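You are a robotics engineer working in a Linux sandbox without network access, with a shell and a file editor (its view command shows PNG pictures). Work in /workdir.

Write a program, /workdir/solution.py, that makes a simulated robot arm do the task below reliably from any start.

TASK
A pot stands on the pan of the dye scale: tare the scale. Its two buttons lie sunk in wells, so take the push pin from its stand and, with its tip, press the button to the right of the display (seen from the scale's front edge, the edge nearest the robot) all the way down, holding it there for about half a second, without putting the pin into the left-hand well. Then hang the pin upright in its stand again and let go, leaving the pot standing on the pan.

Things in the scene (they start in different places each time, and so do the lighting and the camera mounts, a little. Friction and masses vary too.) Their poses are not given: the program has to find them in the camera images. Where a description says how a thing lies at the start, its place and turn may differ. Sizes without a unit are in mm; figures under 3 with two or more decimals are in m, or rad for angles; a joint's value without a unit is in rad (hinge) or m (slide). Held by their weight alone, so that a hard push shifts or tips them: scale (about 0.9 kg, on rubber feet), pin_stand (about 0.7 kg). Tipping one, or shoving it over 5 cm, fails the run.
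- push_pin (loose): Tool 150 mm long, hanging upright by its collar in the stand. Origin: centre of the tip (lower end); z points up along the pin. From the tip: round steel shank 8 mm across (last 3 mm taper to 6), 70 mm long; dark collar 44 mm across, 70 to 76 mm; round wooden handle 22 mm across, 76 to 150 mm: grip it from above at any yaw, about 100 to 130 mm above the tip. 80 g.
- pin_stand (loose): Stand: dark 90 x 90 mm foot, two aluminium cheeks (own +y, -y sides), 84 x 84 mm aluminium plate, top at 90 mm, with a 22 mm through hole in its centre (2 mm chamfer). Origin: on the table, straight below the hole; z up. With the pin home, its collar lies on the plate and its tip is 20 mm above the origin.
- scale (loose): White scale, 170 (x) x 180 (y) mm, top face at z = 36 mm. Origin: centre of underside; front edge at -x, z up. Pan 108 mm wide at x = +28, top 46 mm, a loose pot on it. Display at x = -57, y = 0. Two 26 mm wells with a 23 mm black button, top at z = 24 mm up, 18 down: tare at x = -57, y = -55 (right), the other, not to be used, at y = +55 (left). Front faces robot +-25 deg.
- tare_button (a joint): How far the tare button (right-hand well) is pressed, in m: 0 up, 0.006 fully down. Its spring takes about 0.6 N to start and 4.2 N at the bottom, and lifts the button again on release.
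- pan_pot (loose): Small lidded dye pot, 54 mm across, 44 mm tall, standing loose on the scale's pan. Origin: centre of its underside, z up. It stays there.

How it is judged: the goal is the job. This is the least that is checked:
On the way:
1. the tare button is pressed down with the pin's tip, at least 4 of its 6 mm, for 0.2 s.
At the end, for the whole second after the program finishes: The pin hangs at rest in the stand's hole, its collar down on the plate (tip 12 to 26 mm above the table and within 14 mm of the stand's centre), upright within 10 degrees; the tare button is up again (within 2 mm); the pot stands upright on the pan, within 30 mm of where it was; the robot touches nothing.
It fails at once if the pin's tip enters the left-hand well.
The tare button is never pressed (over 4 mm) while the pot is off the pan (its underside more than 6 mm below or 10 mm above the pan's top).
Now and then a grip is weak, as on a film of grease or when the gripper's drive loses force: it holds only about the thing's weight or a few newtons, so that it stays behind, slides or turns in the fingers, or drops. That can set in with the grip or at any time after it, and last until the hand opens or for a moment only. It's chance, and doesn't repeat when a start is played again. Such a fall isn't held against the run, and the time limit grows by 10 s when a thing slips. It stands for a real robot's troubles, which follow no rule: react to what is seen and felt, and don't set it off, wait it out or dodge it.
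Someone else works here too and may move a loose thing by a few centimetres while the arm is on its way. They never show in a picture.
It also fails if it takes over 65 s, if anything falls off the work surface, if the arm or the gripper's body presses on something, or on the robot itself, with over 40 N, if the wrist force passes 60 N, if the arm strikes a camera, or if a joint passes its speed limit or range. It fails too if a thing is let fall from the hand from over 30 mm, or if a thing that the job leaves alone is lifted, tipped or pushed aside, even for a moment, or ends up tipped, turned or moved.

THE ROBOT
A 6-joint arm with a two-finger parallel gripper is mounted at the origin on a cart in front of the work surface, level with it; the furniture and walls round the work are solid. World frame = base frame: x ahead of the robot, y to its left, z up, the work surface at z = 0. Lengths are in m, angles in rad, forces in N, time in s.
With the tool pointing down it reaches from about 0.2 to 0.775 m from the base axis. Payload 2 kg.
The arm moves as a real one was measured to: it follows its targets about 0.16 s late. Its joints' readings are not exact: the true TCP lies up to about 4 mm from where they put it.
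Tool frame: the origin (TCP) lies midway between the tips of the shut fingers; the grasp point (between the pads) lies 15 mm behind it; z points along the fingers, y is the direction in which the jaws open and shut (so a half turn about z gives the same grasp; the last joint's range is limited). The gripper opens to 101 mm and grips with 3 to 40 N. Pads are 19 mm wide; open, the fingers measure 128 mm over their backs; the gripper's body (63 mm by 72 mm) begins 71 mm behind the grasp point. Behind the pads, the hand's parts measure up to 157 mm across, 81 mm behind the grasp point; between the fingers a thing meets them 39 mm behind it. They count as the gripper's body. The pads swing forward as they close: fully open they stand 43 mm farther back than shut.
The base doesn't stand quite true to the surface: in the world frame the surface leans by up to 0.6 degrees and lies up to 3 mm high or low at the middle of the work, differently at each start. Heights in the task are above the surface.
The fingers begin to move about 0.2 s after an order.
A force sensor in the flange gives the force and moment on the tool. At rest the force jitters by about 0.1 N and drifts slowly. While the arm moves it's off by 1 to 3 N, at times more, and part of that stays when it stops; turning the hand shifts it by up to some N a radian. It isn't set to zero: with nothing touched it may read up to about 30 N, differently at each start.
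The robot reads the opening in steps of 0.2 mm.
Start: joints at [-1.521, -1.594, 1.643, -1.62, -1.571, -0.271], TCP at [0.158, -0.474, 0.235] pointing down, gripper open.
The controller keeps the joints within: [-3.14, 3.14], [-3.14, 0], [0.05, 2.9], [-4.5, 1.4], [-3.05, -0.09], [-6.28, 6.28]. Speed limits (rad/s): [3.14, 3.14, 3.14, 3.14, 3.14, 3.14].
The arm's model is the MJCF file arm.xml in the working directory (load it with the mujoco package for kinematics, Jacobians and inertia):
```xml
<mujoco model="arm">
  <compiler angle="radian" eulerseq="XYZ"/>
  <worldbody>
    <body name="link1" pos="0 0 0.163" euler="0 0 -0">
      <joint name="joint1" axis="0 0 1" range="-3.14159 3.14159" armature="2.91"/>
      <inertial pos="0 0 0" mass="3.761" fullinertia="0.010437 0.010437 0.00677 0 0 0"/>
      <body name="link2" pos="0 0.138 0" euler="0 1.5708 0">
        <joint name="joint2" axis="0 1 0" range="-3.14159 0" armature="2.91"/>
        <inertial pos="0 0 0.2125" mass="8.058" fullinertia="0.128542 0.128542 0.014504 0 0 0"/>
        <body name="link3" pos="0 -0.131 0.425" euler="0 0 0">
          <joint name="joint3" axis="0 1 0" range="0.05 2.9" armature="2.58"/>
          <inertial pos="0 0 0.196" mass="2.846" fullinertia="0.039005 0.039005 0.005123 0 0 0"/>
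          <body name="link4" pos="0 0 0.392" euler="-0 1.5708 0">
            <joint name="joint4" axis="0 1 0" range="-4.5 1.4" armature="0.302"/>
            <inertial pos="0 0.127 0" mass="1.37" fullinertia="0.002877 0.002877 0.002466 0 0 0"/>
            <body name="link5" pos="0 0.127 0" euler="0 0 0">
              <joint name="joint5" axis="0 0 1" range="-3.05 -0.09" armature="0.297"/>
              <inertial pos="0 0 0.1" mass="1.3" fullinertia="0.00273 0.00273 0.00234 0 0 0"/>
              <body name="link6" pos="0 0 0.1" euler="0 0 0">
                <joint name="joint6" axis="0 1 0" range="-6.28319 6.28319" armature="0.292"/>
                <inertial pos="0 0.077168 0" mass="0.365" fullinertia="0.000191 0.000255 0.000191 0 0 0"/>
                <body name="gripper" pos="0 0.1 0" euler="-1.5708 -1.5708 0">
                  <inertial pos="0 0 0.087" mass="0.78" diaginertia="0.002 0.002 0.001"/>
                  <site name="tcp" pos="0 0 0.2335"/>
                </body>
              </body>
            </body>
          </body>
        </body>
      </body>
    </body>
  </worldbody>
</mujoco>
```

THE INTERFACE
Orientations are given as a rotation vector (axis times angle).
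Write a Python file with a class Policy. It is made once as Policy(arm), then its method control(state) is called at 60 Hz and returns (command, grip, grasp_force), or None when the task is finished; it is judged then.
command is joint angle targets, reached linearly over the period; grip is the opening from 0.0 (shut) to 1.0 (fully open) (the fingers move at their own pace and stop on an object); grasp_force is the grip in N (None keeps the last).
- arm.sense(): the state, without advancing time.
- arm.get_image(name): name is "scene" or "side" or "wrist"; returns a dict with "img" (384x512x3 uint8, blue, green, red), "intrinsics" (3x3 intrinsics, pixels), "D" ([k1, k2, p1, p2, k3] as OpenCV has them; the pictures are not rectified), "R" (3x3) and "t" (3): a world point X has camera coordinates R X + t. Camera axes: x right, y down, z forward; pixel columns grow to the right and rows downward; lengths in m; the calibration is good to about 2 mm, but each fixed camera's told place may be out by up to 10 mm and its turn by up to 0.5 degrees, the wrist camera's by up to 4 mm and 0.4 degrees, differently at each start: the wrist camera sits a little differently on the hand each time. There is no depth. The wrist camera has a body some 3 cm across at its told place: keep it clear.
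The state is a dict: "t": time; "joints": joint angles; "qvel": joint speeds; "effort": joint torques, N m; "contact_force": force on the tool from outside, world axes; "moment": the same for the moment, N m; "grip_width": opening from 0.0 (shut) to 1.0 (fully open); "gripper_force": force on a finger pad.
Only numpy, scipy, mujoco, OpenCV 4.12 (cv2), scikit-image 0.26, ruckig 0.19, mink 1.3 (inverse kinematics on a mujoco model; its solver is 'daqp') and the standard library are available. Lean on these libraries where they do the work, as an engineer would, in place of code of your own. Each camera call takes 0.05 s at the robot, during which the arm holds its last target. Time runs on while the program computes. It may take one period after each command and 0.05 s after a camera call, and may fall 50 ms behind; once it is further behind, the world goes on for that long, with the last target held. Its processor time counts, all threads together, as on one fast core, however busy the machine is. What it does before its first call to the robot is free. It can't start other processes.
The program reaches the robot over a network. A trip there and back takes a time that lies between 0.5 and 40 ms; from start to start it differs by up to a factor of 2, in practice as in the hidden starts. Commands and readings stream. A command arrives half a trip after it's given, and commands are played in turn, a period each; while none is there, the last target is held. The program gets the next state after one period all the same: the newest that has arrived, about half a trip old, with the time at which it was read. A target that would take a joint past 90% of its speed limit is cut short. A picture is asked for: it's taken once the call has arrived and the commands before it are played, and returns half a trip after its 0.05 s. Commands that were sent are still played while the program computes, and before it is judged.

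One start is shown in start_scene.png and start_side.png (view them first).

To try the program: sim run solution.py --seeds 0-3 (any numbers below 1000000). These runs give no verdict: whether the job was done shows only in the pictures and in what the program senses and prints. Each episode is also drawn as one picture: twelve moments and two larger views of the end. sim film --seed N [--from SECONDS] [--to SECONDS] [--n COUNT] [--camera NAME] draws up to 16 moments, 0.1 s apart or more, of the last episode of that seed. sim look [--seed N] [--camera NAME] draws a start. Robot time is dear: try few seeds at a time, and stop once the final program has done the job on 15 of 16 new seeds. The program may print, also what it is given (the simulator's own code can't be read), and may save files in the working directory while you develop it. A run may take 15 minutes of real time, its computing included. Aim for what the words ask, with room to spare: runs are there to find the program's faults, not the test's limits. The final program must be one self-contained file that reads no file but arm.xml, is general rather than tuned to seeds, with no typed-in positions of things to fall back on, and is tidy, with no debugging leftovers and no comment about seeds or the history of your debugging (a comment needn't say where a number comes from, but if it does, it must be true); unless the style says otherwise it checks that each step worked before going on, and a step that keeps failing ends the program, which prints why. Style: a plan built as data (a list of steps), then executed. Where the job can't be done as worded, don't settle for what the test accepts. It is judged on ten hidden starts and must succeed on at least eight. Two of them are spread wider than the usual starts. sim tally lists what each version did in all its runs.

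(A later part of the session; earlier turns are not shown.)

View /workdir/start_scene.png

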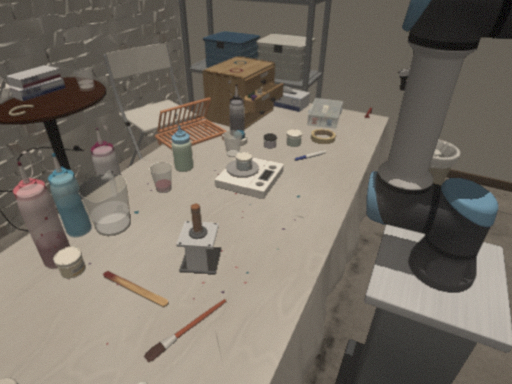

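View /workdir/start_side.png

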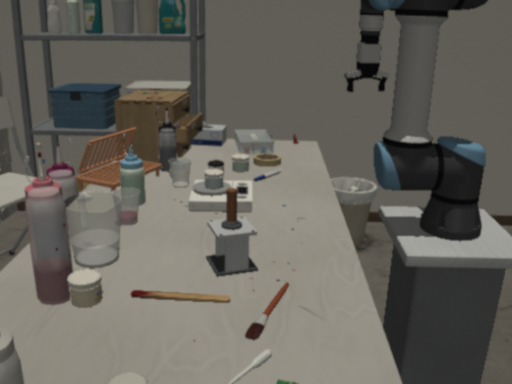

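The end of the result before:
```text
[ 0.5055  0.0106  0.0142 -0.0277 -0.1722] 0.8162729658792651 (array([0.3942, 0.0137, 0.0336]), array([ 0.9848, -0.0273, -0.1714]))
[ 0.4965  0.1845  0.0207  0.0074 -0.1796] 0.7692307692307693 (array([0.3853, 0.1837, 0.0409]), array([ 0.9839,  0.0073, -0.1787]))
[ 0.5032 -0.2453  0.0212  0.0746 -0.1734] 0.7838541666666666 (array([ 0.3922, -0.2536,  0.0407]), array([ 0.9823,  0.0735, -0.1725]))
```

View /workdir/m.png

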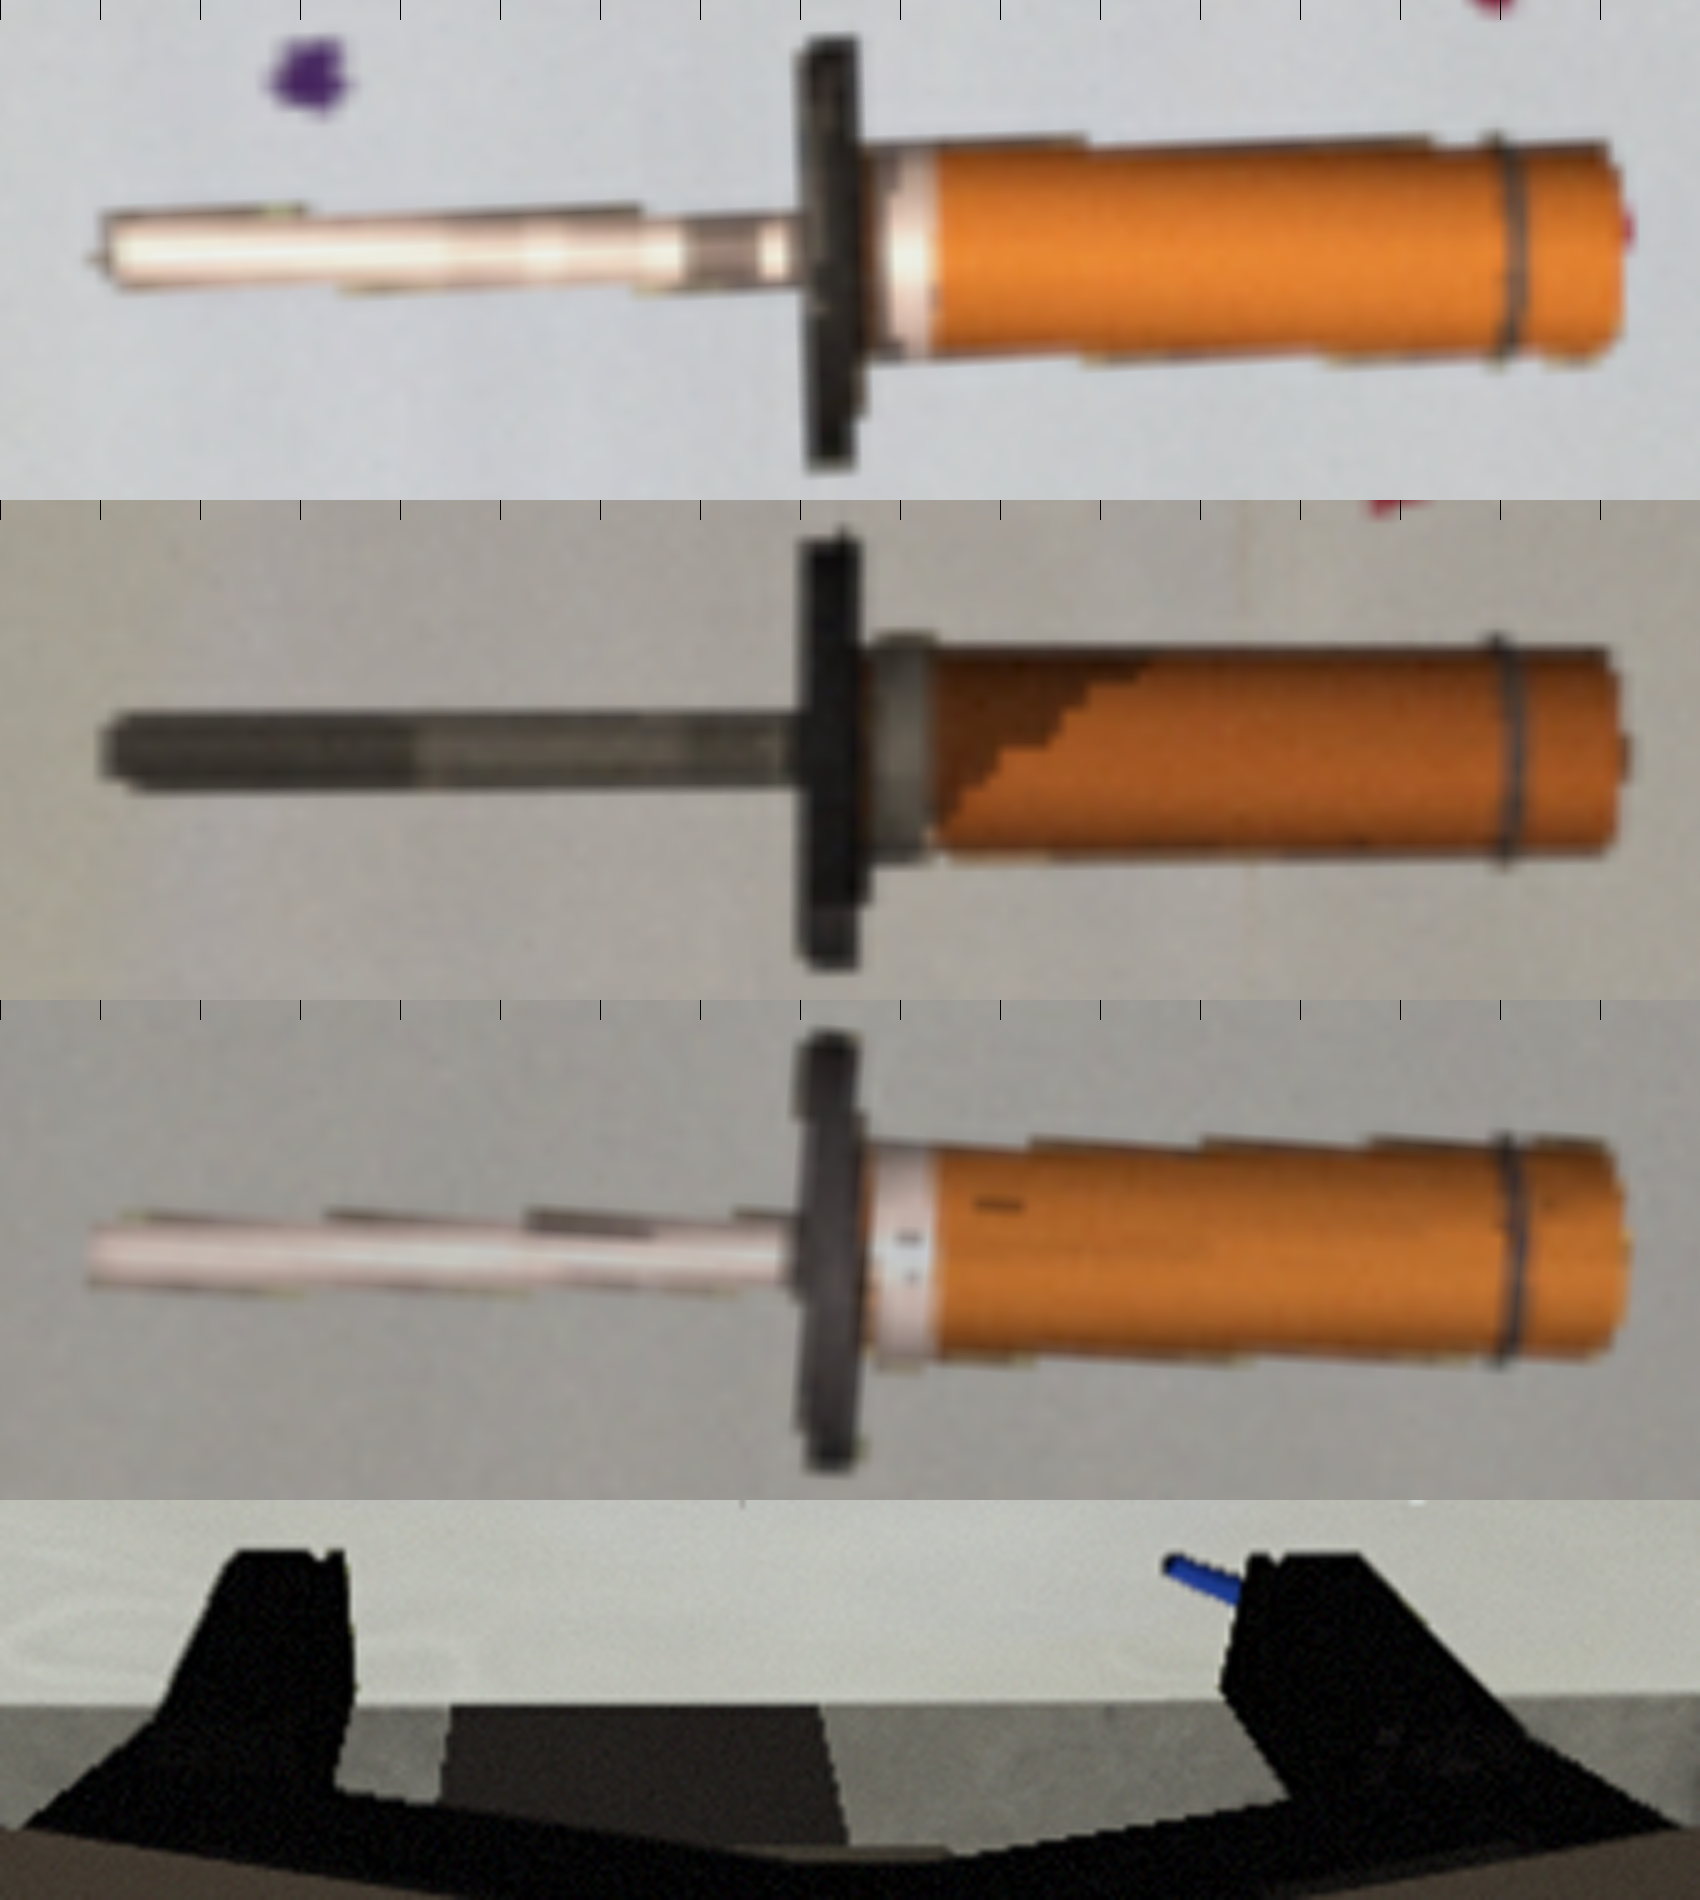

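```bash
cd /workdir; cat > solution.py <<'E'
"""Tare the dye scale with the push pin, then hang the pin back in its stand.

Everything is found by fitting the edges of its known shape to wrist-camera pictures. The held
pin is measured in the same picture as the well or hole it is aimed at, so camera and joint
errors cancel. Contacts are made by feel. The job itself is the list PLAN near the end.
"""
from collections import Counter, namedtuple

import cv2
import mink
import mujoco
import numpy as np
import ruckig
from scipy.spatial.transform import Rotation

DT = 1 / 60
UP = np.array([0.0, 0.0, 1.0])
DOWNWARD = np.diag([1.0, -1.0, -1.0])       # tool pointing down, camera on the far side

# The hand.
GRASP_POINT = np.array([0.0, 0.0, -0.015])  # in the tool frame
GRIP_FORCE = 25.0
HELD_WIDTH = (0.12, 0.30)                   # openings that mean the handle is between the pads
GRIP_AT = 0.115                             # along the pin from its tip: hanging pin
GRIP_AT_FALLEN = 0.108                      # and fallen pin

# Heights above the surface, and places in the scale's frame.
PLATE_TOP, TIP_HOME, CARRY_HEIGHT = 0.090, 0.020, 0.125
SCALE_TOP, BUTTON_UP, BUTTON_DOWN = 0.036, 0.024, 0.018
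TARE_WELL = np.array([-0.057, -0.055, 0.0])
DETOUR = np.array([-0.150, 0.110, 0.0])     # pulls the pin's route clear of the left-hand well

PRESS_FORCE = 9.0                           # well past the spring's 4.2 N, so only the end stop gives it
PRESS_TIME = 0.5
STEEP = 0.35                                # a pin turned more than this in the hand needs a planned posture

# The part of the surface that is searched (centre, half size), and where it is seen from.
WORK_CENTRE, WORK_HALF = np.array([0.52, 0.0, 0.0]), (0.25, 0.46)
VIEWPOINTS = np.array([[0.58, 0.0, 0.38], [0.56, -0.20, 0.33], [0.56, 0.20, 0.33]])


class Failed(Exception):
    """The step did not work and may be tried again."""


class BadGrip(Failed):
    """The pin is still held, but has to be hung up and gripped anew."""


class PinLost(Failed):
    """The pin is neither in the hand nor known to be in its stand."""


def unit(v):
    return v / (np.linalg.norm(v, axis=-1, keepdims=True) + 1e-12)


def angle_between(a, b):
    return np.arccos(np.clip(a @ b, -1, 1))


def rot_z(angle):
    c, s = np.cos(angle), np.sin(angle)
    return np.array([[c, -s, 0], [s, c, 0], [0, 0, 1.0]])


def turn(rotvec):
    return Rotation.from_rotvec(rotvec).as_matrix()


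def on(pose, point):
    """World position of a point of a thing whose pose is (x, y, z, yaw)."""
    return pose[:3] + rot_z(pose[3]) @ point


# ---------------------------------------------------------------------------------- shapes
# A shape is an array of edge samples: point (3), tangent (3), outward direction (3), kind.
ANY, DARK, WOOD = 0, 1, 2                   # what lies on the inner side of the edge


def circle(centre, radius, count, kind):
    a = np.arange(count) * 2 * np.pi / count
    c, s, zero = np.cos(a), np.sin(a), np.zeros(count)
    x, y, z = centre
    return np.column_stack([x + radius * c, y + radius * s, z + zero, -s, c, zero, c, s, zero, kind + zero])


def line(a, b, outward, spacing, kind):
    a, b = np.array(a), np.array(b)
    count = round(np.linalg.norm(b - a) / spacing)
    points = a + (np.arange(count)[:, None] + 0.5) / count * (b - a)
    return np.hstack([points, np.tile([*unit(b - a), *outward, kind], (count, 1))])


def rectangle(centre, half_x, half_y, spacing, kind):
    corners = np.array([[1, -1, 0], [1, 1, 0], [-1, 1, 0], [-1, -1, 0]]) * [half_x, half_y, 0] + centre
    return np.vstack([line(a, b, unit(np.cross(b - a, UP)), spacing, kind)
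                      for a, b in zip(corners, np.roll(corners, -1, 0))])


def placed(edges, R, origin):
    return np.hstack([edges[:, :3] @ R.T + origin, edges[:, 3:6] @ R.T, edges[:, 6:9] @ R.T, edges[:, 9:]])


SCALE = np.vstack([circle((-0.057, y, SCALE_TOP), 0.013, 20, DARK) for y in (-0.055, 0.055)] + [
    rectangle((-0.057, 0, SCALE_TOP), 0.017, 0.033, 0.006, DARK),       # display
    rectangle((0, 0, SCALE_TOP), 0.085, 0.090, 0.016, ANY),
    circle((0.028, 0, 0.046), 0.054, 24, ANY)])                         # pan
PLATE = np.vstack([rectangle((0, 0, PLATE_TOP), 0.042, 0.042, 0.008, ANY)] + [
    circle((x, y, 0.091), 0.0033, 8, DARK) for x in (-0.034, 0.034) for y in (-0.038, 0.038)])  # screws
EMPTY_STAND = np.vstack([PLATE, circle((0, 0, 0.089), 0.0112, 20, DARK)])
FULL_STAND = np.vstack([PLATE, circle((0, 0, 0.092), 0.0218, 28, DARK)])

# The pin's cylinders (radius, from, to), its rims (+1: an upper end) and the borders of bare wood.
PIN_PARTS = [(0.004, 0.0, 0.070), (0.0218, 0.070, 0.076), (0.0107, 0.076, 0.150)]
PIN_RIMS = [(circle((0, 0, 0.001), 0.0035, 12, ANY), -1), (circle((0, 0, 0.070), 0.0218, 40, DARK), -1),
            (circle((0, 0, 0.076), 0.0218, 40, DARK), 1), (circle((0, 0, 0.150), 0.0105, 24, WOOD), 1)]
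PIN_BANDS = [(circle((0, 0, 0.083), 0.011, 24, WOOD), -1), (circle((0, 0, 0.139), 0.011, 16, WOOD), 1),
             (circle((0, 0, 0.141), 0.011, 16, WOOD), -1)]

Pin = namedtuple("Pin", "tip axis")


def pin_outline(pin, eye):
    """The pin's edge samples, and which of them show from the eye."""
    offset = eye - pin.tip
    towards = unit(offset - offset @ pin.axis * pin.axis)
    R = np.column_stack([towards, np.cross(pin.axis, towards), pin.axis])
    eye = offset @ R
    parts, shown = [], []
    for rim, end in PIN_RIMS:
        wall_faces_eye = ((eye - rim[:, :3]) * rim[:, 6:9]).sum(1) > 0
        shown.append(wall_faces_eye != (end * (eye[2] - rim[0, 2]) > 0))
        parts.append(np.hstack([rim[:, :6], rim[:, 6:9] + end * UP, rim[:, 9:]]))
    for band, end in PIN_BANDS:
        shown.append(((eye - band[:, :3]) * band[:, 6:9]).sum(1) > 0.3 * eye[0])
        parts.append(np.hstack([band[:, :6], 0 * band[:, 6:9] + end * UP, band[:, 9:]]))
    for radius, low, high, kind in ((0.004, 0.003, 0.068, ANY), (0.0107, 0.085, 0.149, WOOD)):
        c = min(radius / eye[0], 0.99)
        for s in (-np.sqrt(1 - c * c), np.sqrt(1 - c * c)):
            parts.append(line((radius * c, radius * s, low), (radius * c, radius * s, high), (c, s, 0), 0.004, kind))
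            shown.append(np.ones(len(parts[-1]), bool))
    edges, shown = np.vstack(parts), np.concatenate(shown)
    points = edges[:, :3]
    rays = eye - points
    nearest = -(points[:, :2] * rays[:, :2]).sum(1) / (rays[:, :2] ** 2).sum(1)
    for radius, low, high in PIN_PARTS:
        span = np.sort(([low + 2e-4, high - 2e-4] - points[:, 2:]) / (rays[:, 2:] + 1e-12), 1).clip(0, 1)
        closest = points + nearest.clip(*span.T)[:, None] * rays
        shown &= (span[:, 0] == span[:, 1]) | (np.hypot(*closest[:, :2].T) > radius - 6e-4)
    return placed(edges, R, pin.tip), shown


# ---------------------------------------------------------------------------------- vision
class View:
    """One picture with its camera."""

    def __init__(self, shot):
        self.colour = shot["img"].astype(np.float32)
        self.K, self.D = np.asarray(shot["intrinsics"]), np.asarray(shot["D"], float)
        self.R, self.t = np.asarray(shot["R"]), np.asarray(shot["t"])
        self.eye = -self.R.T @ self.t
        blue, green, red = cv2.split(self.colour)
        self.grey = (blue + green + red) / 3
        self.wood = (red - blue) / (3 * self.grey + 40)     # high on the handle, lit or shaded

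    def project(self, points):
        p = points @ self.R.T + self.t
        x = p[..., :2] / np.maximum(p[..., 2:], 1e-3)
        r2 = np.minimum((x * x).sum(-1, keepdims=True), 3.0)
        return x * (1 + self.D[0] * r2 + self.D[1] * r2 ** 2) * np.diag(self.K)[:2] + self.K[:2, 2]

    def rays(self, pixels):
        x = cv2.undistortPoints(np.asarray(pixels, float).reshape(-1, 1, 2), self.K, self.D)[:, 0]
        return unit(np.column_stack([x, np.ones(len(x))]) @ self.R)

    def contains(self, pixels):
        return ((pixels > 2) & (pixels < np.array(self.grey.shape[::-1]) - 3)).all(-1)

    def match(self, edges, reach):
        """Look up to `reach` pixels across each edge sample for the picture's edge.

        Returns the samples' pixels and normals, the distances, and whether an edge was found.
        """
        pixels = self.project(edges[:, :3])
        along = unit(self.project(edges[:, :3] + 1e-4 * edges[:, 3:6]) - pixels)
        normal = along[:, ::-1] * [-1, 1]
        outward = self.project(edges[:, :3] + 1e-4 * edges[:, 6:9]) - pixels
        normal *= np.where((normal * outward).sum(1) < 0, -1, 1)[:, None]
        s = np.arange(-reach - 1.5, reach + 1.51, 0.5)
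        across = pixels[:, None] + s[:, None] * normal[:, None]
        colour, wood = (sum(sample(image, across + k * along[:, None]) for k in (-0.6, 0.6)) / 2
                        for image in (self.colour, self.wood))
        kind = edges[:, 9:]
        step = colour[:, 4:] - colour[:, :-4]
        size = np.sqrt((step ** 2).mean(2)) * ((kind != DARK) | (step.mean(2) > 0))
        contrast = size / ((colour[:, 4:] + colour[:, :-4]).mean(2) / 2 + 20)
        wood_step = np.maximum(wood[:, :-4] - wood[:, 4:], 0) * (wood[:, :-4] > 0.15)
        size, contrast = np.where(kind == WOOD, wood_step, size), np.where(kind == WOOD, 1.5 * wood_step, contrast)
        a, b, c, contrast = size[:, :-2], size[:, 1:-1], size[:, 2:], contrast[:, 1:-1]
        peak = s[3:-3] + 0.25 * (a - c) / np.minimum(a - 2 * b + c, -1e-6)
        merit = ((b >= a) & (b > c) & (contrast > 0.07)) * np.minimum(contrast, 0.4) * np.exp(-(s[3:-3] / reach) ** 2)
        best = np.arange(len(edges)), merit.argmax(1)
        return pixels, normal, peak[best], (merit[best] > 0) & self.contains(pixels)


def sample(image, pixels):
    return cv2.remap(image, pixels.astype(np.float32), None, cv2.INTER_LINEAR, borderMode=cv2.BORDER_REPLICATE)


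def agreement(views, outline, x, tolerance):
    """The share of the outline that has a picture edge within `tolerance` pixels."""
    shares = []
    for view in views:
        edges, shown = outline(x, view)
        pixels, _, miss, found = view.match(edges[shown], np.ceil(tolerance))
        hits = found & (np.abs(miss) < tolerance)
        shares.append(hits.sum() / max(view.contains(pixels).sum(), 0.7 * len(hits)))
    return np.mean(shares)


def fit(views, outline, guess, spread, reaches=(4, 3, 2, 1.5, 1.5)):
    """Refine the parameters of outline(x, view) on the pictures' edges: (x, agreement)."""
    x, spread = np.array(guess, float), np.array(spread)
    for reach in reaches:
        rows, misses = [np.diag(1 / spread)], [(guess - x) / spread]
        for view in views:
            edges, shown = outline(x, view)
            pixels, normal, miss, found = view.match(edges[shown], reach)
            nudged = [view.project(outline(x + d, view)[0][shown, :3]) for d in 1e-5 * np.eye(len(x))]
            rows.append((((nudged - pixels) * normal).sum(2).T / 1e-5)[found])
            misses.append(miss[found])
        A, b, dx = np.vstack(rows), np.concatenate(misses), np.zeros(len(x))
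        for _ in range(4):
            weight = 1 / (1 + ((b - A @ dx) / (0.4 * reach)) ** 2)
            weight[:len(x)] = 1
            dx = np.linalg.lstsq(A * weight[:, None], b * weight, rcond=None)[0]
        x += dx
    return x, agreement(views, outline, x, 0.9)


def fit_best(views, outline, guesses, spread, keep=4):
    """Refine the most promising of many guesses and return the best result."""
    ranked = sorted(guesses, key=lambda x: -agreement(views, outline, x, 3))
    return max((fit(views, outline, x, spread, (6, 4, 3, 2, 1.5, 1.5)) for x in ranked[:keep]), key=lambda r: r[1])


def search(view, shape, centre, half, yaws, cell=0.002):
    """Slide and turn a standing shape over the surface; its best pose and score there."""
    pad = int(np.hypot(*shape[:, :2].T).max() / cell) + 2
    nx, ny = (2 * int(h / cell) + 1 for h in half)
    X, Y = np.meshgrid(*(c + cell * (np.arange(n + 2 * pad) - n // 2 - pad) for c, n in zip(centre, (nx, ny))),
                       indexing="ij")
    levels = np.round(shape[:, 2] / 0.006)
    gradients, responses = {}, {}
    for level in set(levels):
        pixels = view.project(np.dstack([X, Y, np.full_like(X, centre[2] + shape[levels == level, 2].mean())]))
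        g = np.array(np.gradient(cv2.GaussianBlur(np.log(sample(view.grey, pixels) + 8), (0, 0), 0.7)))
        gradients[level] = g * view.contains(pixels) / (np.hypot(*g) + 0.04)
    best = None, -np.inf
    for yaw in yaws:
        edges = placed(shape, rot_z(yaw), 0)
        cells = np.round(edges[:, :2] / cell).astype(int) + pad
        headings = np.round(np.arctan2(edges[:, 7], edges[:, 6]) * 8 / np.pi) % 16
        total = np.zeros((nx, ny), np.float32)
        for (i, j), key in zip(cells, zip(levels, headings, edges[:, 9])):
            if key not in responses:
                level, heading, kind = key
                (gx, gy), c, s = gradients[level], np.cos(heading * np.pi / 8), np.sin(heading * np.pi / 8)
                across, along = gx * c + gy * s, gy * c - gx * s
                responses[key] = ((across if kind == DARK else abs(across)) - 0.6 * abs(along)).astype(np.float32)
            total += responses[key][i:i + nx, j:j + ny]
        i, j = np.unravel_index(total.argmax(), total.shape)
        if total[i, j] / len(shape) > best[1]:
            best = np.array([X[i + pad, 0], Y[0, j + pad], centre[2], yaw]), total[i, j] / len(shape)
    return best


def find_standing(view, shape, centre, half, yaws):
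    """Pose (x, y, z, yaw) of a shape that stands on the surface, or None."""
    guess, score = search(view, shape, centre, half, yaws)
    pose, share = fit([view], lambda x, _: (placed(shape, rot_z(x[3]), x[:3]), np.ones(len(shape), bool)),
                      guess, (0.02, 0.02, 0.005, 0.2))
    return pose if score > 0.3 and share > 0.5 else None


def find_hanging_pin(view, stand):
    """The pin if it hangs in the stand, else None."""
    def pin_of(x):
        return Pin(stand[:3] + [x[0], x[1], TIP_HOME + x[2]], UP)

    def outline(x, view):
        edges, shown = pin_outline(pin_of(x), view.eye)
        return edges, shown & (edges[:, 2] > stand[2] + PLATE_TOP + x[2] - 0.001)

    guesses = [np.array([x, y, 0]) for x in (0, -0.005, 0.005) for y in (0, -0.005, 0.005)]
    x, share = fit_best([view], outline, guesses, (0.005, 0.005, 0.001), keep=2)
    return pin_of(x) if share > 0.55 and np.hypot(*x[:2]) < 0.011 and abs(x[2]) < 0.005 else None


def free_pin(x):
    """The pin whose handle is centred at x[:3] and points to azimuth x[3], elevation x[4]."""
    axis = rot_z(x[3]) @ [np.cos(x[4]), 0, np.sin(x[4])]
    return Pin(x[:3] - 0.116 * axis, axis)


def free_outline(x, view):
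    return pin_outline(free_pin(x), view.eye)


def handle_blobs(view):
    """Rays to the two ends of each patch that has the handle's colour and is not thin."""
    _, green, red = cv2.split(view.colour)
    mask = ((view.wood > 0.22) & (red > 1.4 * green)).astype(np.uint8)
    mask = cv2.morphologyEx(mask, cv2.MORPH_CLOSE, np.ones((3, 3), np.uint8))
    count, labels = cv2.connectedComponents(cv2.morphologyEx(mask, cv2.MORPH_OPEN, np.ones((5, 5), np.uint8)))
    for label in range(1, count):
        pixels = np.argwhere(labels == label)[:, ::-1]
        if len(pixels) > 120:
            variances, directions = np.linalg.eigh(np.cov(pixels.T))
            half = np.sqrt(3 * variances[1]) * directions[:, 1]
            if variances[1] < 25 * variances[0]:
                yield view.rays(pixels.mean(0) + [-half, half])


def find_fallen_pin(views, surface):
    """Parameters (see free_pin) of the pin wherever it lies, or None."""
    best = None, 0.55
    for ends in handle_blobs(views[-1]):
        eye, ray, guesses = views[-1].eye, unit(ends.sum(0)), []
        normal = unit(np.cross(*ends))
        level = unit(np.cross(normal, UP))
        for height in (0.016, 0.035, 0.055, 0.080, 0.110):
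            centre = eye + ray * (surface + height - eye[2]) / ray[2]
            if np.any(np.abs(centre - WORK_CENTRE)[:2] > np.add(WORK_HALF, 0.05)):
                continue
            for sign in (-1, 1):
                for slope in (-0.6, -0.17, 0.25, 0.7):
                    axis = turn(slope * normal * np.sign(np.cross(normal, sign * level)[2])) @ (sign * level)
                    guesses.append(np.array([*centre, np.arctan2(axis[1], axis[0]), np.arcsin(axis[2])]))
        if guesses:
            best = max(best, fit_best(views, free_outline, guesses, (0.02, 0.02, 0.02, 0.3, 0.3)), key=lambda r: r[1])
    return best[0]


def held_pin(hold):
    """The pin in the tool frame. hold: x, y off the grasp point, grip place along the pin, turn in the pads."""
    axis = np.array([-np.sin(hold[3]), 0, -np.cos(hold[3])])
    return Pin(GRASP_POINT + [hold[0], hold[1], 0] - hold[2] * axis, axis)


def in_world(pin, position, R):
    return Pin(position + R @ pin.tip, R @ pin.axis)


def measure_hold(view, tool, hold):
    """Where the pin sits in the fingers, starting from where it was; None if it is not seen."""
    def outline(x, view):
        return pin_outline(in_world(held_pin(x), *tool), view.eye)

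    spread = (0.004, 0.003, 0.01, 0.1)
    best = fit([view], outline, hold, spread)
    if best[1] < 0.62:
        turns = np.r_[hold[3] + np.arange(-0.3, 0.31, 0.075), np.arange(-1.6, 1.61, 0.2)]
        guesses = [np.array([hold[0], hold[1], s, a]) for s in np.arange(0.092, 0.165, 0.007) for a in turns]
        best = max(best, fit_best([view], outline, guesses, spread, keep=6), key=lambda r: r[1])
    return best[0] if best[1] > 0.4 else None


# ---------------------------------------------------------------------------------- the arm
# Balls (x, y, z, radius) that cover the half-open hand and its camera, in the tool frame.
HAND_BALLS = np.array([[0, y * side, z, r] for side in (-1, 1)
                       for y, z, r in ((0.028, -0.035, 0.014), (0.040, -0.065, 0.020), (0.055, -0.096, 0.025))]
                      + [[0, 0, z, 0.045] for z in (-0.12, -0.16, -0.20, -0.24, -0.28)]
                      + [[0.094, -0.021, -0.175, 0.028]])


class Kinematics:
    def __init__(self):
        self.model = mujoco.MjModel.from_xml_path("arm.xml")
        self.config = mink.Configuration(self.model)
        self.task = mink.FrameTask("tcp", "site", position_cost=1.0, orientation_cost=1.0)

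    def forward(self, q):
        self.config.update(q)
        site = self.config.data.site("tcp")
        return site.xpos.copy(), site.xmat.reshape(3, 3).copy()

    def inverse(self, position, R, q):
        """Joints near q for a tool pose, or None if it is out of reach."""
        self.config.update(q)
        self.task.set_target(mink.SE3.from_rotation_and_translation(mink.SO3.from_matrix(R), position))
        for _ in range(30):
            dq = mink.solve_ik(self.config, [self.task], 1.0, "daqp", damping=1e-6, limits=[])
            largest = np.abs(dq).max()
            self.config.integrate_inplace(dq * 0.35 / max(largest, 0.35), 1.0)
            if largest < 1e-3:
                q, (low, high) = self.config.q, self.model.jnt_range.T
                return q if np.all((q > low + 0.1) & (q < high - 0.1)) else None
        return None

    def posture(self, position, R, q):
        """Like inverse, for a far pose: elbow up, and the last joint within a half turn of zero."""
        seed = np.array([np.arctan2(position[1], position[0]) - 0.25, -1.5, 1.7, -1.77, -1.57, q[5]])
        q = self.inverse(position, R, seed)
        if q is not None:
            q[5] = (q[5] + np.pi) % (2 * np.pi) - np.pi
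        return q

    def clearance(self, q, boxes):
        """Least gap from the arm to itself, the surface and upright boxes (pose, half size)."""
        position, R = self.forward(q)
        shoulder, upper, elbow, wrist1, wrist2, wrist3 = self.config.data.xpos[1:7]
        upper_end = upper + self.config.data.xmat[2].reshape(3, 3) @ [0, 0, 0.425]
        hand = np.column_stack([position + HAND_BALLS[:, :3] @ R.T, HAND_BALLS[:, 3]])
        wrist = np.column_stack([[wrist1, wrist2, wrist3], np.full(3, 0.06)])
        forearm = np.column_stack([np.linspace(elbow, wrist1, 9), np.full(9, 0.045)])
        trunk = np.column_stack([np.vstack([np.linspace(0, shoulder, 3), np.linspace(upper, upper_end, 8)]),
                                 np.full(11, 0.075)])
        moving = np.vstack([hand, wrist, forearm])
        gaps = [moving[:, 2] - moving[:, 3]]
        for a, b in ((hand[hand[:, 3] < 0.045], forearm), (hand[6:10], forearm), (np.vstack([hand, wrist]), trunk)):
            gaps.append((np.linalg.norm(a[:, None, :3] - b[:, :3], axis=2) - a[:, 3:] - b[:, 3]).ravel())
        for pose, half in boxes:
            outside = np.abs((moving[:, :3] - pose[:3]) @ rot_z(pose[3])) - half
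            gaps.append(np.linalg.norm(outside.clip(0), axis=1) + outside.max(1).clip(None, 0) - moving[:, 3])
        return np.concatenate(gaps).min()


def timing(rate, ramp):
    """A smooth run from 0 to 1, a value per period, at up to `rate` per second reached in `ramp` s."""
    goal = ruckig.InputParameter(1)
    goal.current_position, goal.target_position = [0.0], [1.0]
    goal.max_velocity, goal.max_acceleration, goal.max_jerk = [rate], [rate / ramp], [rate / ramp / 0.12]
    trajectory = ruckig.Trajectory(1)
    ruckig.Ruckig(1).calculate(goal, trajectory)
    return [trajectory.at_time(min(t, trajectory.duration))[0][0] for t in np.arange(DT, trajectory.duration + DT, DT)]


class Robot:
    """Motions and senses. Motions are generators that yield one command per period."""

    def __init__(self, arm):
        self.arm, self.kin = arm, Kinematics()
        self.state = self.q = self.mount = None
        self.opening = 1.0
        self.hold = None                    # see held_pin; None while the hand is empty

    def feed(self, state):
        self.state = state
        if self.q is None:
            self.q = np.array(state["joints"])

    def pose(self):
        """The commanded tool pose."""
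        return self.kin.forward(self.q)

    def force(self):
        return np.array(self.state["contact_force"])

    def tick(self):
        yield self.q, self.opening, GRIP_FORCE
        if self.hold is not None and self.state["grip_width"] < HELD_WIDTH[0]:
            raise PinLost("the pin slipped out of the fingers")

    def wait(self, seconds):
        for _ in range(round(seconds / DT)):
            yield from self.tick()

    def settle(self):
        yield from self.wait(0.15)
        for _ in range(20):
            if np.abs(self.state["qvel"]).max() < 0.015:
                return
            yield from self.tick()

    def aim(self, position, R):
        q = self.kin.inverse(position, R, self.q)
        if q is None or np.abs(q - self.q).max() > 2.7 * DT:
            raise Failed("the arm cannot follow the path")
        return q

    def follow(self, path, limit):
        """Play joint targets; on a knock of over `limit` newtons, go back a little."""
        rest, past = self.force(), [self.q]
        for self.q in path:
            yield from self.tick()
            past.append(self.q)
            if np.linalg.norm(self.force() - rest) > limit:
                for self.q in past[:-36:-2]:
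                    yield from self.tick()
                yield from self.settle()
                raise Failed("the hand met something on its way")
        yield from self.settle()

    def swing(self, q):
        """Move straight in joint space."""
        start = self.q
        rate = 1 / max(np.abs((q - start) / [1.2, 1.2, 1.2, 1.6, 1.6, 2.0]).max(), 1e-3)
        yield from self.follow((start + s * (q - start) for s in timing(rate, 0.4)), 35)

    def move(self, position, R=None, speed=0.35, via=None, limit=20):
        """Move the tool in a line, or in a curve pulled towards `via`."""
        start, R0 = self.pose()
        spin = np.zeros(3) if R is None else Rotation.from_matrix(R @ R0.T).as_rotvec()
        via = (start + position) / 2 if via is None else via
        length = 2 * max(np.linalg.norm(via - start), np.linalg.norm(position - via))
        rate = 1 / max(length / speed, np.linalg.norm(spin) / 1.0, 1e-3)
        path = (self.aim((1 - s) ** 2 * start + 2 * s * (1 - s) * via + s ** 2 * position, turn(s * spin) @ R0)
                for s in timing(rate, min(0.3, speed)))
        yield from self.follow(path, limit)

    def shift(self, offset, **options):
        yield from self.move(self.pose()[0] + offset, **options)

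    def lean(self, force, travel, speed, dwell=0.0):
        """Feel downwards until `force` has been met for `dwell` s; False if `travel` runs out first."""
        (position, R), rest, held = self.pose(), self.force()[2], 0.0
        floor = position[2] - travel
        while position[2] > floor:
            felt = self.force()[2] - rest
            if felt > (0.7 * force if held else force):
                held += DT
                if held > dwell:
                    return True
            else:
                held = 0.0
                position[2] -= DT * speed * np.clip(1 - felt / force, 0.25, 1)
                self.q = self.aim(position, R)
            yield from self.tick()
        return False

    def close(self):
        """Shut the fingers, giving way upwards should they meet the surface; True if they hold the handle."""
        self.opening, rest, widths = 0.0, self.force()[2], []
        while len(widths) < 25 or (len(widths) < 100 and abs(widths[-1] - widths[-7]) > 0.003):
            if self.force()[2] - rest > 8:
                position, R = self.pose()
                self.q = self.aim(position + 0.02 * DT * UP, R)
            yield from self.tick()
            widths.append(self.state["grip_width"])
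        return HELD_WIDTH[0] < widths[-1] < HELD_WIDTH[1]

    def open(self, opening=1.0):
        self.opening, self.hold = opening, None
        for _ in range(80):
            if abs(self.state["grip_width"] - opening) < 0.03:
                return
            yield from self.tick()

    def look(self):
        """A wrist picture; a held pin is measured in it."""
        view = View(self.arm.get_image("wrist"))
        if self.mount is None:
            position, R = self.kin.forward(self.state["joints"])
            self.mount = R.T @ (view.eye - position), view.R @ R
        if self.hold is not None:
            R = view.R.T @ self.mount[1]
            hold = measure_hold(view, (view.eye - R @ self.mount[0], R), self.hold)
            if hold is None:
                raise Failed("the pin is not to be seen in the hand")
            self.hold = hold
        return view

    def pin(self):
        """The held pin in the world."""
        return in_world(held_pin(self.hold), *self.pose())

    def pose_for_tip(self, tip, R):
        """The tool pose, turned as little as may be from R, that has the pin upright with its tip at `tip`."""
        pin = held_pin(self.hold)
        axis = R @ pin.axis
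        R = turn(unit(np.cross(axis, UP)) * angle_between(axis, UP)) @ R
        return tip - R @ pin.tip, R


# ---------------------------------------------------------------------------------- the steps
class Job:
    """What is known of the scene, and the steps. A step raises Failed unless it has seen that it worked."""

    def __init__(self, robot):
        self.robot = robot
        self.scale = self.stand = self.fallen = None
        self.tared = False
        self.surveys = self.searches = 0

    def see_scale(self, view):
        pose = find_standing(view, SCALE, self.scale[:3], (0.08, 0.08),
                             self.scale[3] + np.radians(np.arange(-28, 29, 4)))
        self.scale = self.scale if pose is None else pose
        return pose is not None

    def see_stand(self, view, shape):
        pose = find_standing(view, shape, self.stand[:3], (0.08, 0.08), np.radians(np.arange(0, 180, 6)))
        self.stand = self.stand if pose is None else pose
        return pose is not None

    def see_hanging_pin(self):
        view = self.robot.look()
        return find_hanging_pin(view, self.stand) if self.see_stand(view, FULL_STAND) else None

    def obstacles(self):
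        """The scale, the space its pot may take, the stand, and whatever stands round the work."""
        return [(self.scale, (0.085, 0.090, SCALE_TOP)),
                (np.r_[on(self.scale, [0.028, 0, 0]), self.scale[3]], (0.05, 0.05, 0.09)),
                (self.stand, (0.045, 0.045, PLATE_TOP)),
                (np.array([1.23, 0, 0, 0]), (0.5, 2.0, 0.27)),
                (np.array([0.78, 0.95, 0, 0]), (0.5, 0.5, 0.07)), (np.array([0.78, -0.95, 0, 0]), (0.5, 0.5, 0.07))]

    def go_above(self, place, height):
        """Bring the hand, pointing down, to `height` over a place, rising first."""
        robot = self.robot
        position, R = robot.pose()
        goal = np.array([place[0], place[1], place[2] + height])
        askew = Rotation.from_matrix(R @ DOWNWARD.T).magnitude() > 0.5
        safe = place[2] + (0.26 if askew else min(height, 0.21))
        if position[2] < safe - 0.01:
            yield from robot.shift((safe - position[2]) * UP)
        if askew:
            goal_q = robot.kin.posture(np.array([*goal[:2], max(goal[2], safe)]), DOWNWARD, robot.q)
            if goal_q is None:
                raise Failed("the place is out of reach")
            yield from robot.swing(goal_q)
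        yield from robot.move(goal, DOWNWARD)

    def carry(self, tip):
        """Carry the upright pin until its tip is at `tip`, round the front of the scale's left-hand well."""
        robot = self.robot
        rise = max(tip[2], self.stand[2] + CARRY_HEIGHT) - robot.pin().tip[2]
        if rise > 0.01:
            yield from robot.shift(rise * UP)
        position, R = robot.pose_for_tip(tip, DOWNWARD)
        sides = [((p - self.scale[:3]) @ rot_z(self.scale[3]))[1] > 0 for p in (robot.pin().tip, tip)]
        via = np.r_[on(self.scale, DETOUR)[:2], position[2]] if sides[0] != sides[1] else None
        yield from robot.move(position, R, via=via, speed=0.45)

    def line_up(self, see, target, what):
        """Bring the tip to target(), looking again until neither the pin nor its goal has moved."""
        robot = self.robot
        for _ in range(6):
            turned = robot.hold[3]
            if not see(robot.look()):
                yield from robot.shift(np.array([-0.03, 0, 0.03]))
                continue
            if abs(robot.hold[3] - turned) > STEEP:
                raise Failed("the pin has swung round in the fingers")
            pin = robot.pin()
            miss = target() - pin.tip
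            if np.hypot(*miss[:2]) < 0.0025 and abs(miss[2]) < 0.007 and angle_between(pin.axis, UP) < 0.06:
                return
            position, R = robot.pose_for_tip(target(), robot.pose()[1])
            via = np.r_[position[:2], robot.pose()[0][2]] if miss[2] < -0.02 else None
            yield from robot.move(position, R, via=via, speed=0.25)
        raise Failed(f"could not line the pin up with {what}")

    def survey(self):
        robot = self.robot
        self.surveys += 1
        yield from robot.swing(robot.kin.posture(VIEWPOINTS[self.surveys - 1], DOWNWARD, robot.q))
        view = robot.look()
        if self.scale is None:
            self.scale = find_standing(view, SCALE, WORK_CENTRE, WORK_HALF, np.radians(np.arange(-76, 77, 4)))
        if self.stand is None:
            self.stand = find_standing(view, FULL_STAND, WORK_CENTRE, WORK_HALF, np.radians(np.arange(0, 180, 6)))
        if self.scale is None or self.stand is None:
            raise Failed(f"the {'scale' if self.scale is None else 'stand'} is not to be seen")

    def take_pin(self):
        robot = self.robot
        robot.opening = 1.0
        yield from self.go_above(self.stand, 0.21)
        for _ in range(6):
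            pin = self.see_hanging_pin()
            if pin is None:
                raise PinLost("the pin is not to be seen in its stand")
            grasp = pin.tip + GRIP_AT * UP - DOWNWARD @ GRASP_POINT
            miss = grasp - robot.pose()[0]
            if np.linalg.norm(miss) < 0.003:
                break
            if np.hypot(*miss[:2]) > 0.012 and miss[2] < -0.02:
                yield from robot.shift(miss * [1, 1, 0])
            else:
                yield from robot.move(grasp, speed=0.15, limit=12)
        else:
            raise Failed("the stand keeps moving")
        if not (yield from robot.close()):
            yield from robot.open()
            raise Failed("the fingers missed the handle")
        robot.hold = np.array([0, 0, GRIP_AT, 0])
        for height in (TIP_HOME + 0.045, CARRY_HEIGHT):
            yield from robot.shift((self.stand[2] + height - robot.pin().tip[2]) * UP, speed=0.2)
            robot.look()
            if robot.hold[2] > GRIP_AT + 0.006 or abs(robot.hold[3]) > 0.12:
                raise BadGrip("the pin slid in the fingers as it was lifted")

    def press_tare(self):
        robot = self.robot

        def over_well(height):
            return on(self.scale, TARE_WELL + height * UP)

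        if abs(robot.hold[3]) > STEEP:
            raise BadGrip("the pin has turned in the fingers")
        yield from self.carry(over_well(CARRY_HEIGHT) - [0.03, 0, 0])
        yield from self.line_up(self.see_scale, lambda: over_well(SCALE_TOP + 0.014), "the tare well")
        yield from robot.shift(over_well(BUTTON_UP + 0.004) - robot.pin().tip, speed=0.025, limit=6)
        slack = max(robot.hold[2] - 0.104, 0)       # how far the pin can slide up until it meets the palm
        firm = yield from robot.lean(PRESS_FORCE, 0.016 + slack, 0.012, dwell=PRESS_TIME - 0.15)
        robot.look()
        miss = robot.pin().tip - over_well(BUTTON_DOWN)
        self.tared = bool(firm and np.hypot(*miss[:2]) < 0.012 and miss[2] < 0.007)
        yield from robot.shift((CARRY_HEIGHT - BUTTON_DOWN) * UP, speed=0.25, limit=35)
        if not self.tared:
            raise BadGrip("the button was not felt to bottom out")

    def hanging_postures(self, hold):
        """Ways to hang a pin that is held at an angle: (clearance, joints above the stand), best first."""
        robot, pin, found = self.robot, held_pin(hold), []
        to_robot = np.arctan2(-self.stand[1], -self.stand[0])
        tilted = DOWNWARD @ turn([0, -hold[3], 0])
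        for heading in to_robot + np.radians(np.arange(-120, 121, 20)):
            R = rot_z(heading - np.arctan2(-tilted[1, 2], -tilted[0, 2])) @ tilted
            home = self.stand[:3] + TIP_HOME * UP - R @ pin.tip
            low = robot.kin.posture(home, R, robot.q)
            high = None if low is None else robot.kin.inverse(home + 0.13 * UP, R, low)
            if high is not None and np.sin(-high[4]) > 0.4:
                others = [box for box in self.obstacles() if box[0] is not self.stand]
                gap = min(robot.kin.clearance(q, others) for q in (low, high))
                found.append((min(gap, 0.04) - 0.002 * np.abs(high - robot.q).max(), high))
        return sorted(found, key=lambda f: -f[0])

    def swing_to_stand(self):
        """Bring a pin that is held at an angle upright over the stand, high above everything."""
        robot = self.robot
        postures = self.hanging_postures(robot.hold)
        if not postures or postures[0][0] < -0.005:
            raise Failed("there is no room to hang the pin the way it is held")
        goal = postures[0][1]
        for _ in range(6):
            lowest = min(min(position[2], in_world(held_pin(robot.hold), position, R).tip[2])
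                         for position, R in map(robot.kin.forward, np.linspace(robot.q, goal, 12)))
            gap = min(robot.kin.clearance(q, self.obstacles()) for q in np.linspace(robot.q, goal, 12)[1:-1])
            if lowest > self.stand[2] + PLATE_TOP + 0.025 and gap > 0.005:
                yield from robot.swing(goal)
                return
            yield from robot.shift(0.05 * UP)
        raise Failed("there is no clear way to the stand")

    def hang_pin(self):
        robot = self.robot

        def over_hole(height):
            return self.stand[:3] + height * UP

        robot.look()
        miss = robot.pin().tip - over_hole(PLATE_TOP)
        if miss[2] > -0.005 or np.hypot(*miss[:2]) > 0.015:       # the tip is not in the hole yet
            if abs(robot.hold[3]) > STEEP:
                yield from self.swing_to_stand()
            else:
                yield from self.carry(over_hole(CARRY_HEIGHT) - [0.025, 0, 0])
            yield from self.line_up(lambda view: self.see_stand(view, EMPTY_STAND),
                                    lambda: over_hole(PLATE_TOP + 0.016), "the stand's hole")
            yield from robot.shift(over_hole(PLATE_TOP - 0.008) - robot.pin().tip, speed=0.025, limit=6)
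            robot.look()
        drop = robot.pin().tip[2] - over_hole(TIP_HOME + 0.007)[2]
        if drop > 0:
            yield from robot.shift(-drop * UP, speed=0.06, limit=9)
        yield from robot.lean(4.0, 0.012, 0.015)
        robot.look()
        if robot.pin().tip[2] > over_hole(TIP_HOME + 0.010)[2]:
            raise Failed("the collar has not come down on the plate")
        steep = abs(robot.hold[3]) > STEEP
        yield from robot.open(0.7)
        if steep:
            yield from robot.shift(-0.05 * robot.pose()[1][:, 2] + 0.02 * UP, speed=0.2)

    def confirm(self):
        yield from self.go_above(self.stand, 0.21)
        if self.see_hanging_pin() is None:
            raise PinLost("the pin does not hang in its stand")

    def find_pin(self):
        """After a loss: the pin has either stayed in its stand or lies somewhere."""
        robot = self.robot
        self.fallen = None
        near = np.r_[np.clip(robot.pose()[0][0] + 0.03, 0.45, 0.62), robot.pose()[0][1], self.stand[2]]
        if robot.opening < 0.5:
            yield from robot.open(0.7)
        robot.opening = 1.0
        for place, height in [(near, 0.26)] + [(p * [1, 1, 0], p[2] - 0.05) for p in VIEWPOINTS]:
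            yield from self.go_above(place, height)
            if self.see_hanging_pin() is not None:
                return
            first = robot.look()
            self.see_scale(first)
            self.see_stand(first, EMPTY_STAND)
            guess = find_fallen_pin([first], self.stand[2])
            if guess is None:
                continue
            middle = free_pin(guess).tip + 0.075 * free_pin(guess).axis
            views = []
            for side in (-0.05, 0.05):
                yield from self.go_above(np.r_[middle[:2] + [-0.02, side], self.stand[2]], 0.21)
                views.append(robot.look())
            self.fallen = find_fallen_pin(views, self.stand[2])
            if self.fallen is not None:
                return
        raise Failed("the pin is nowhere to be seen")

    def fallen_grasp(self, x, angle):
        """The tool pose that grips a fallen pin with the hand at `angle` to it, camera uppermost."""
        pin = free_pin(x)
        across = unit(np.cross(UP, pin.axis))
        above = np.cross(pin.axis, across)
        z = -np.cos(angle) * pin.axis - np.sin(angle) * above
        R = np.column_stack([np.cross(across, z), across, z])
        position = pin.tip + GRIP_AT_FALLEN * pin.axis - R @ GRASP_POINT
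        lowest = position[2] - 0.0095 * abs(R[2, 0])
        return position + max(self.stand[2] + 0.006 - lowest, 0) * UP, R

    def pick_fallen_pin(self):
        """Grip the handle with the hand leaning along it, so that the arm can turn the pin upright."""
        robot, options = self.robot, []
        for angle in np.radians([0, 20, 40, 50, 60, 70, 80]):
            position, R = self.fallen_grasp(self.fallen, angle)
            low = robot.kin.posture(position, R, robot.q) if R[2, 2] < -0.55 else None
            high = None if low is None else robot.kin.inverse(position - 0.05 * R[:, 2] + 0.15 * UP, R, low)
            if high is None:
                continue
            gap = min(robot.kin.clearance(q, self.obstacles()) for q in np.linspace(low, high, 4))
            postures = self.hanging_postures([0, 0, GRIP_AT_FALLEN, angle]) if angle > STEEP else [(0.04, None)]
            if postures:
                options.append((min(gap, postures[0][0], 0.012) - 0.005 * angle, angle, high))
        if not options or max(options)[0] < -0.025:
            raise Failed("the fallen pin cannot be reached")
        _, angle, high = max(options)
        robot.opening = 0.5
        yield from robot.swing(high)
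        for standoff in (0.05, 0.0):
            x, share = fit([robot.look()], free_outline, self.fallen, (0.01, 0.01, 0.003, 0.1, 0.05),
                           (8, 6, 4, 3, 2, 1.5))
            if share < 0.45:
                raise PinLost("the fallen pin has moved")
            self.fallen = x
            position, R = self.fallen_grasp(x, angle)
            yield from robot.move(position - standoff * R[:, 2], R, speed=0.25 if standoff else 0.06, limit=12)
        if not (yield from robot.close()):
            raise PinLost("the fingers missed the fallen pin")
        pin = free_pin(self.fallen)
        position, R = robot.pose()
        tip, axis = (pin.tip - position) @ R - GRASP_POINT, pin.axis @ R
        along = -tip[2] / axis[2]
        robot.hold = np.array([tip[0] + along * axis[0], 0, along, angle])
        self.fallen = None
        yield from robot.shift(0.16 * UP, speed=0.25)


# ---------------------------------------------------------------------------------- the plan
Step = namedtuple("Step", "name action needed tries")

SURVEY = Step("find the scale and the stand", Job.survey, lambda job: True, len(VIEWPOINTS))
TAKE = Step("take the pin", Job.take_pin, lambda job: not job.tared, 5)
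PRESS = Step("press the tare button", Job.press_tare, lambda job: not job.tared, 4)
HANG = Step("hang the pin up", Job.hang_pin, lambda job: job.robot.hold is not None, 5)
CONFIRM = Step("see that the pin hangs", Job.confirm, lambda job: True, 3)
FIND = Step("find the lost pin", Job.find_pin, lambda job: True, 2)
PICK_UP = Step("pick the fallen pin up", Job.pick_fallen_pin, lambda job: job.fallen is not None, 4)

PLAN = [SURVEY, TAKE, PRESS, HANG, CONFIRM]

# What replaces the rest of the plan after a mishap. After any other failure the step is tried again.
REMEDIES = {
    BadGrip: [HANG, TAKE, PRESS, HANG, CONFIRM],
    PinLost: [FIND, PICK_UP, HANG, TAKE, PRESS, HANG, CONFIRM],
}


def execute(plan, job):
    queue, failures = list(plan), Counter()
    while queue:
        step = queue.pop(0)
        if not step.needed(job):
            continue
        try:
            yield from step.action(job)
        except Failed as failure:
            failures[step.name] += 1
            print(f"{job.robot.state['t']:.1f} s, {step.name}: {failure}")
            if failures[step.name] >= step.tries:
                print(f"Giving up: could not {step.name} in {step.tries} tries.")
                return
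            if isinstance(failure, PinLost):
                job.robot.hold = None
            queue = list(REMEDIES.get(type(failure), [step] + queue))
    print("Done: the scale is tared and the pin hangs in its stand.")


class Policy:
    def __init__(self, arm):
        self.robot = Robot(arm)
        self.commands = execute(PLAN, Job(self.robot))

    def control(self, state):
        self.robot.feed(state)
        return next(self.commands, None)
E
cat > dbg.py <<'E'
from solution import *
import pickle,glob,time
np.set_printoptions(precision=4,suppress=True,linewidth=200)
def draw(view, edges, k=4, half=60):
    pix = view.project(edges[:, :3]); c = (pix.max(0)+pix.min(0))/2
    M = np.array([[k, 0, k * (half - c[0])], [0, k, k * (half - c[1])]])
    im = cv2.warpAffine(view.colour, M, (2 * half * k, 2 * half * k), flags=cv2.INTER_CUBIC)
    im=(255*(im.clip(0,255)/255)**.7).astype('u1')
    _, _, miss, found = view.match(edges, 1.5)
    for p, f in zip(pix, found & (abs(miss) < .9)):
        cv2.circle(im, tuple(np.round(M @ [*p, 1]).astype(int)), 2, (0, 255, 0) if f else (0, 0, 255), -1)
    return im
def sheet(o,n=4,name='m.png'):
    o=list(o); o+=[o[0]*0]*(-len(o)%n); cv2.imwrite(name,np.vstack([np.hstack(o[i:i+n]) for i in range(0,len(o),n)]))
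E
cat > t4.py <<'E'
from dbg import *
import solution
D=[pickle.load(open(f,'rb')) for f in sorted(glob.glob('d/p2_*'))]
o=[]
for ims,log in D:
  v=View(ims[0]); st=find_standing(v,FULL_STAND,WORK_CENTRE,WORK_HALF,np.radians(np.arange(0,180,6)))
  for im in ims[1:]:
    if im['cam']!='wrist': continue
    v=View(im); t=time.process_time()
    if im['tag'] in('over','around'):
        st=find_standing(v,FULL_STAND,st[:3],(.08,.08),np.radians(np.arange(0,180,6))); pin=find_hanging_pin(v,st)
        print(im['tag'],st,pin.tip-st[:3],time.process_time()-t); continue
    if im['tag']=='fallen':
        x=find_fallen_pin([v],st[2]); print('fallen',x,x is not None and agreement([v],free_outline,x,.9),time.process_time()-t); continue
    h=measure_hold(v,im['tcp'],np.array([0,0,.115,0])); dt=time.process_time()-t
    ol=lambda x,v: pin_outline(in_world(held_pin(x),*im['tcp']),v.eye)
    print(im['tag'],h,round(agreement([v],ol,h,.9),2),held_pin(h).tip,round(dt,3), find_standing(v,EMPTY_STAND,st[:3],(.08,.08),np.radians(np.arange(0,180,6))) if 'empty' in im['tag'] else '')
    if im['tag'] in('scale','hover','empty'):
        e,seen=ol(h,v); o.append(draw(v,e[seen]))
  V=[View(i) for i in ims if i['tag']=='fallen' and i['cam']=='wrist'][1:]
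  x=find_fallen_pin(V,st[2]); print('two',x); e,seen=free_outline(x,V[1]); o.append(draw(V[1],e[seen]))
sheet(o)
E
OMP_NUM_THREADS=1 python t4.py
```

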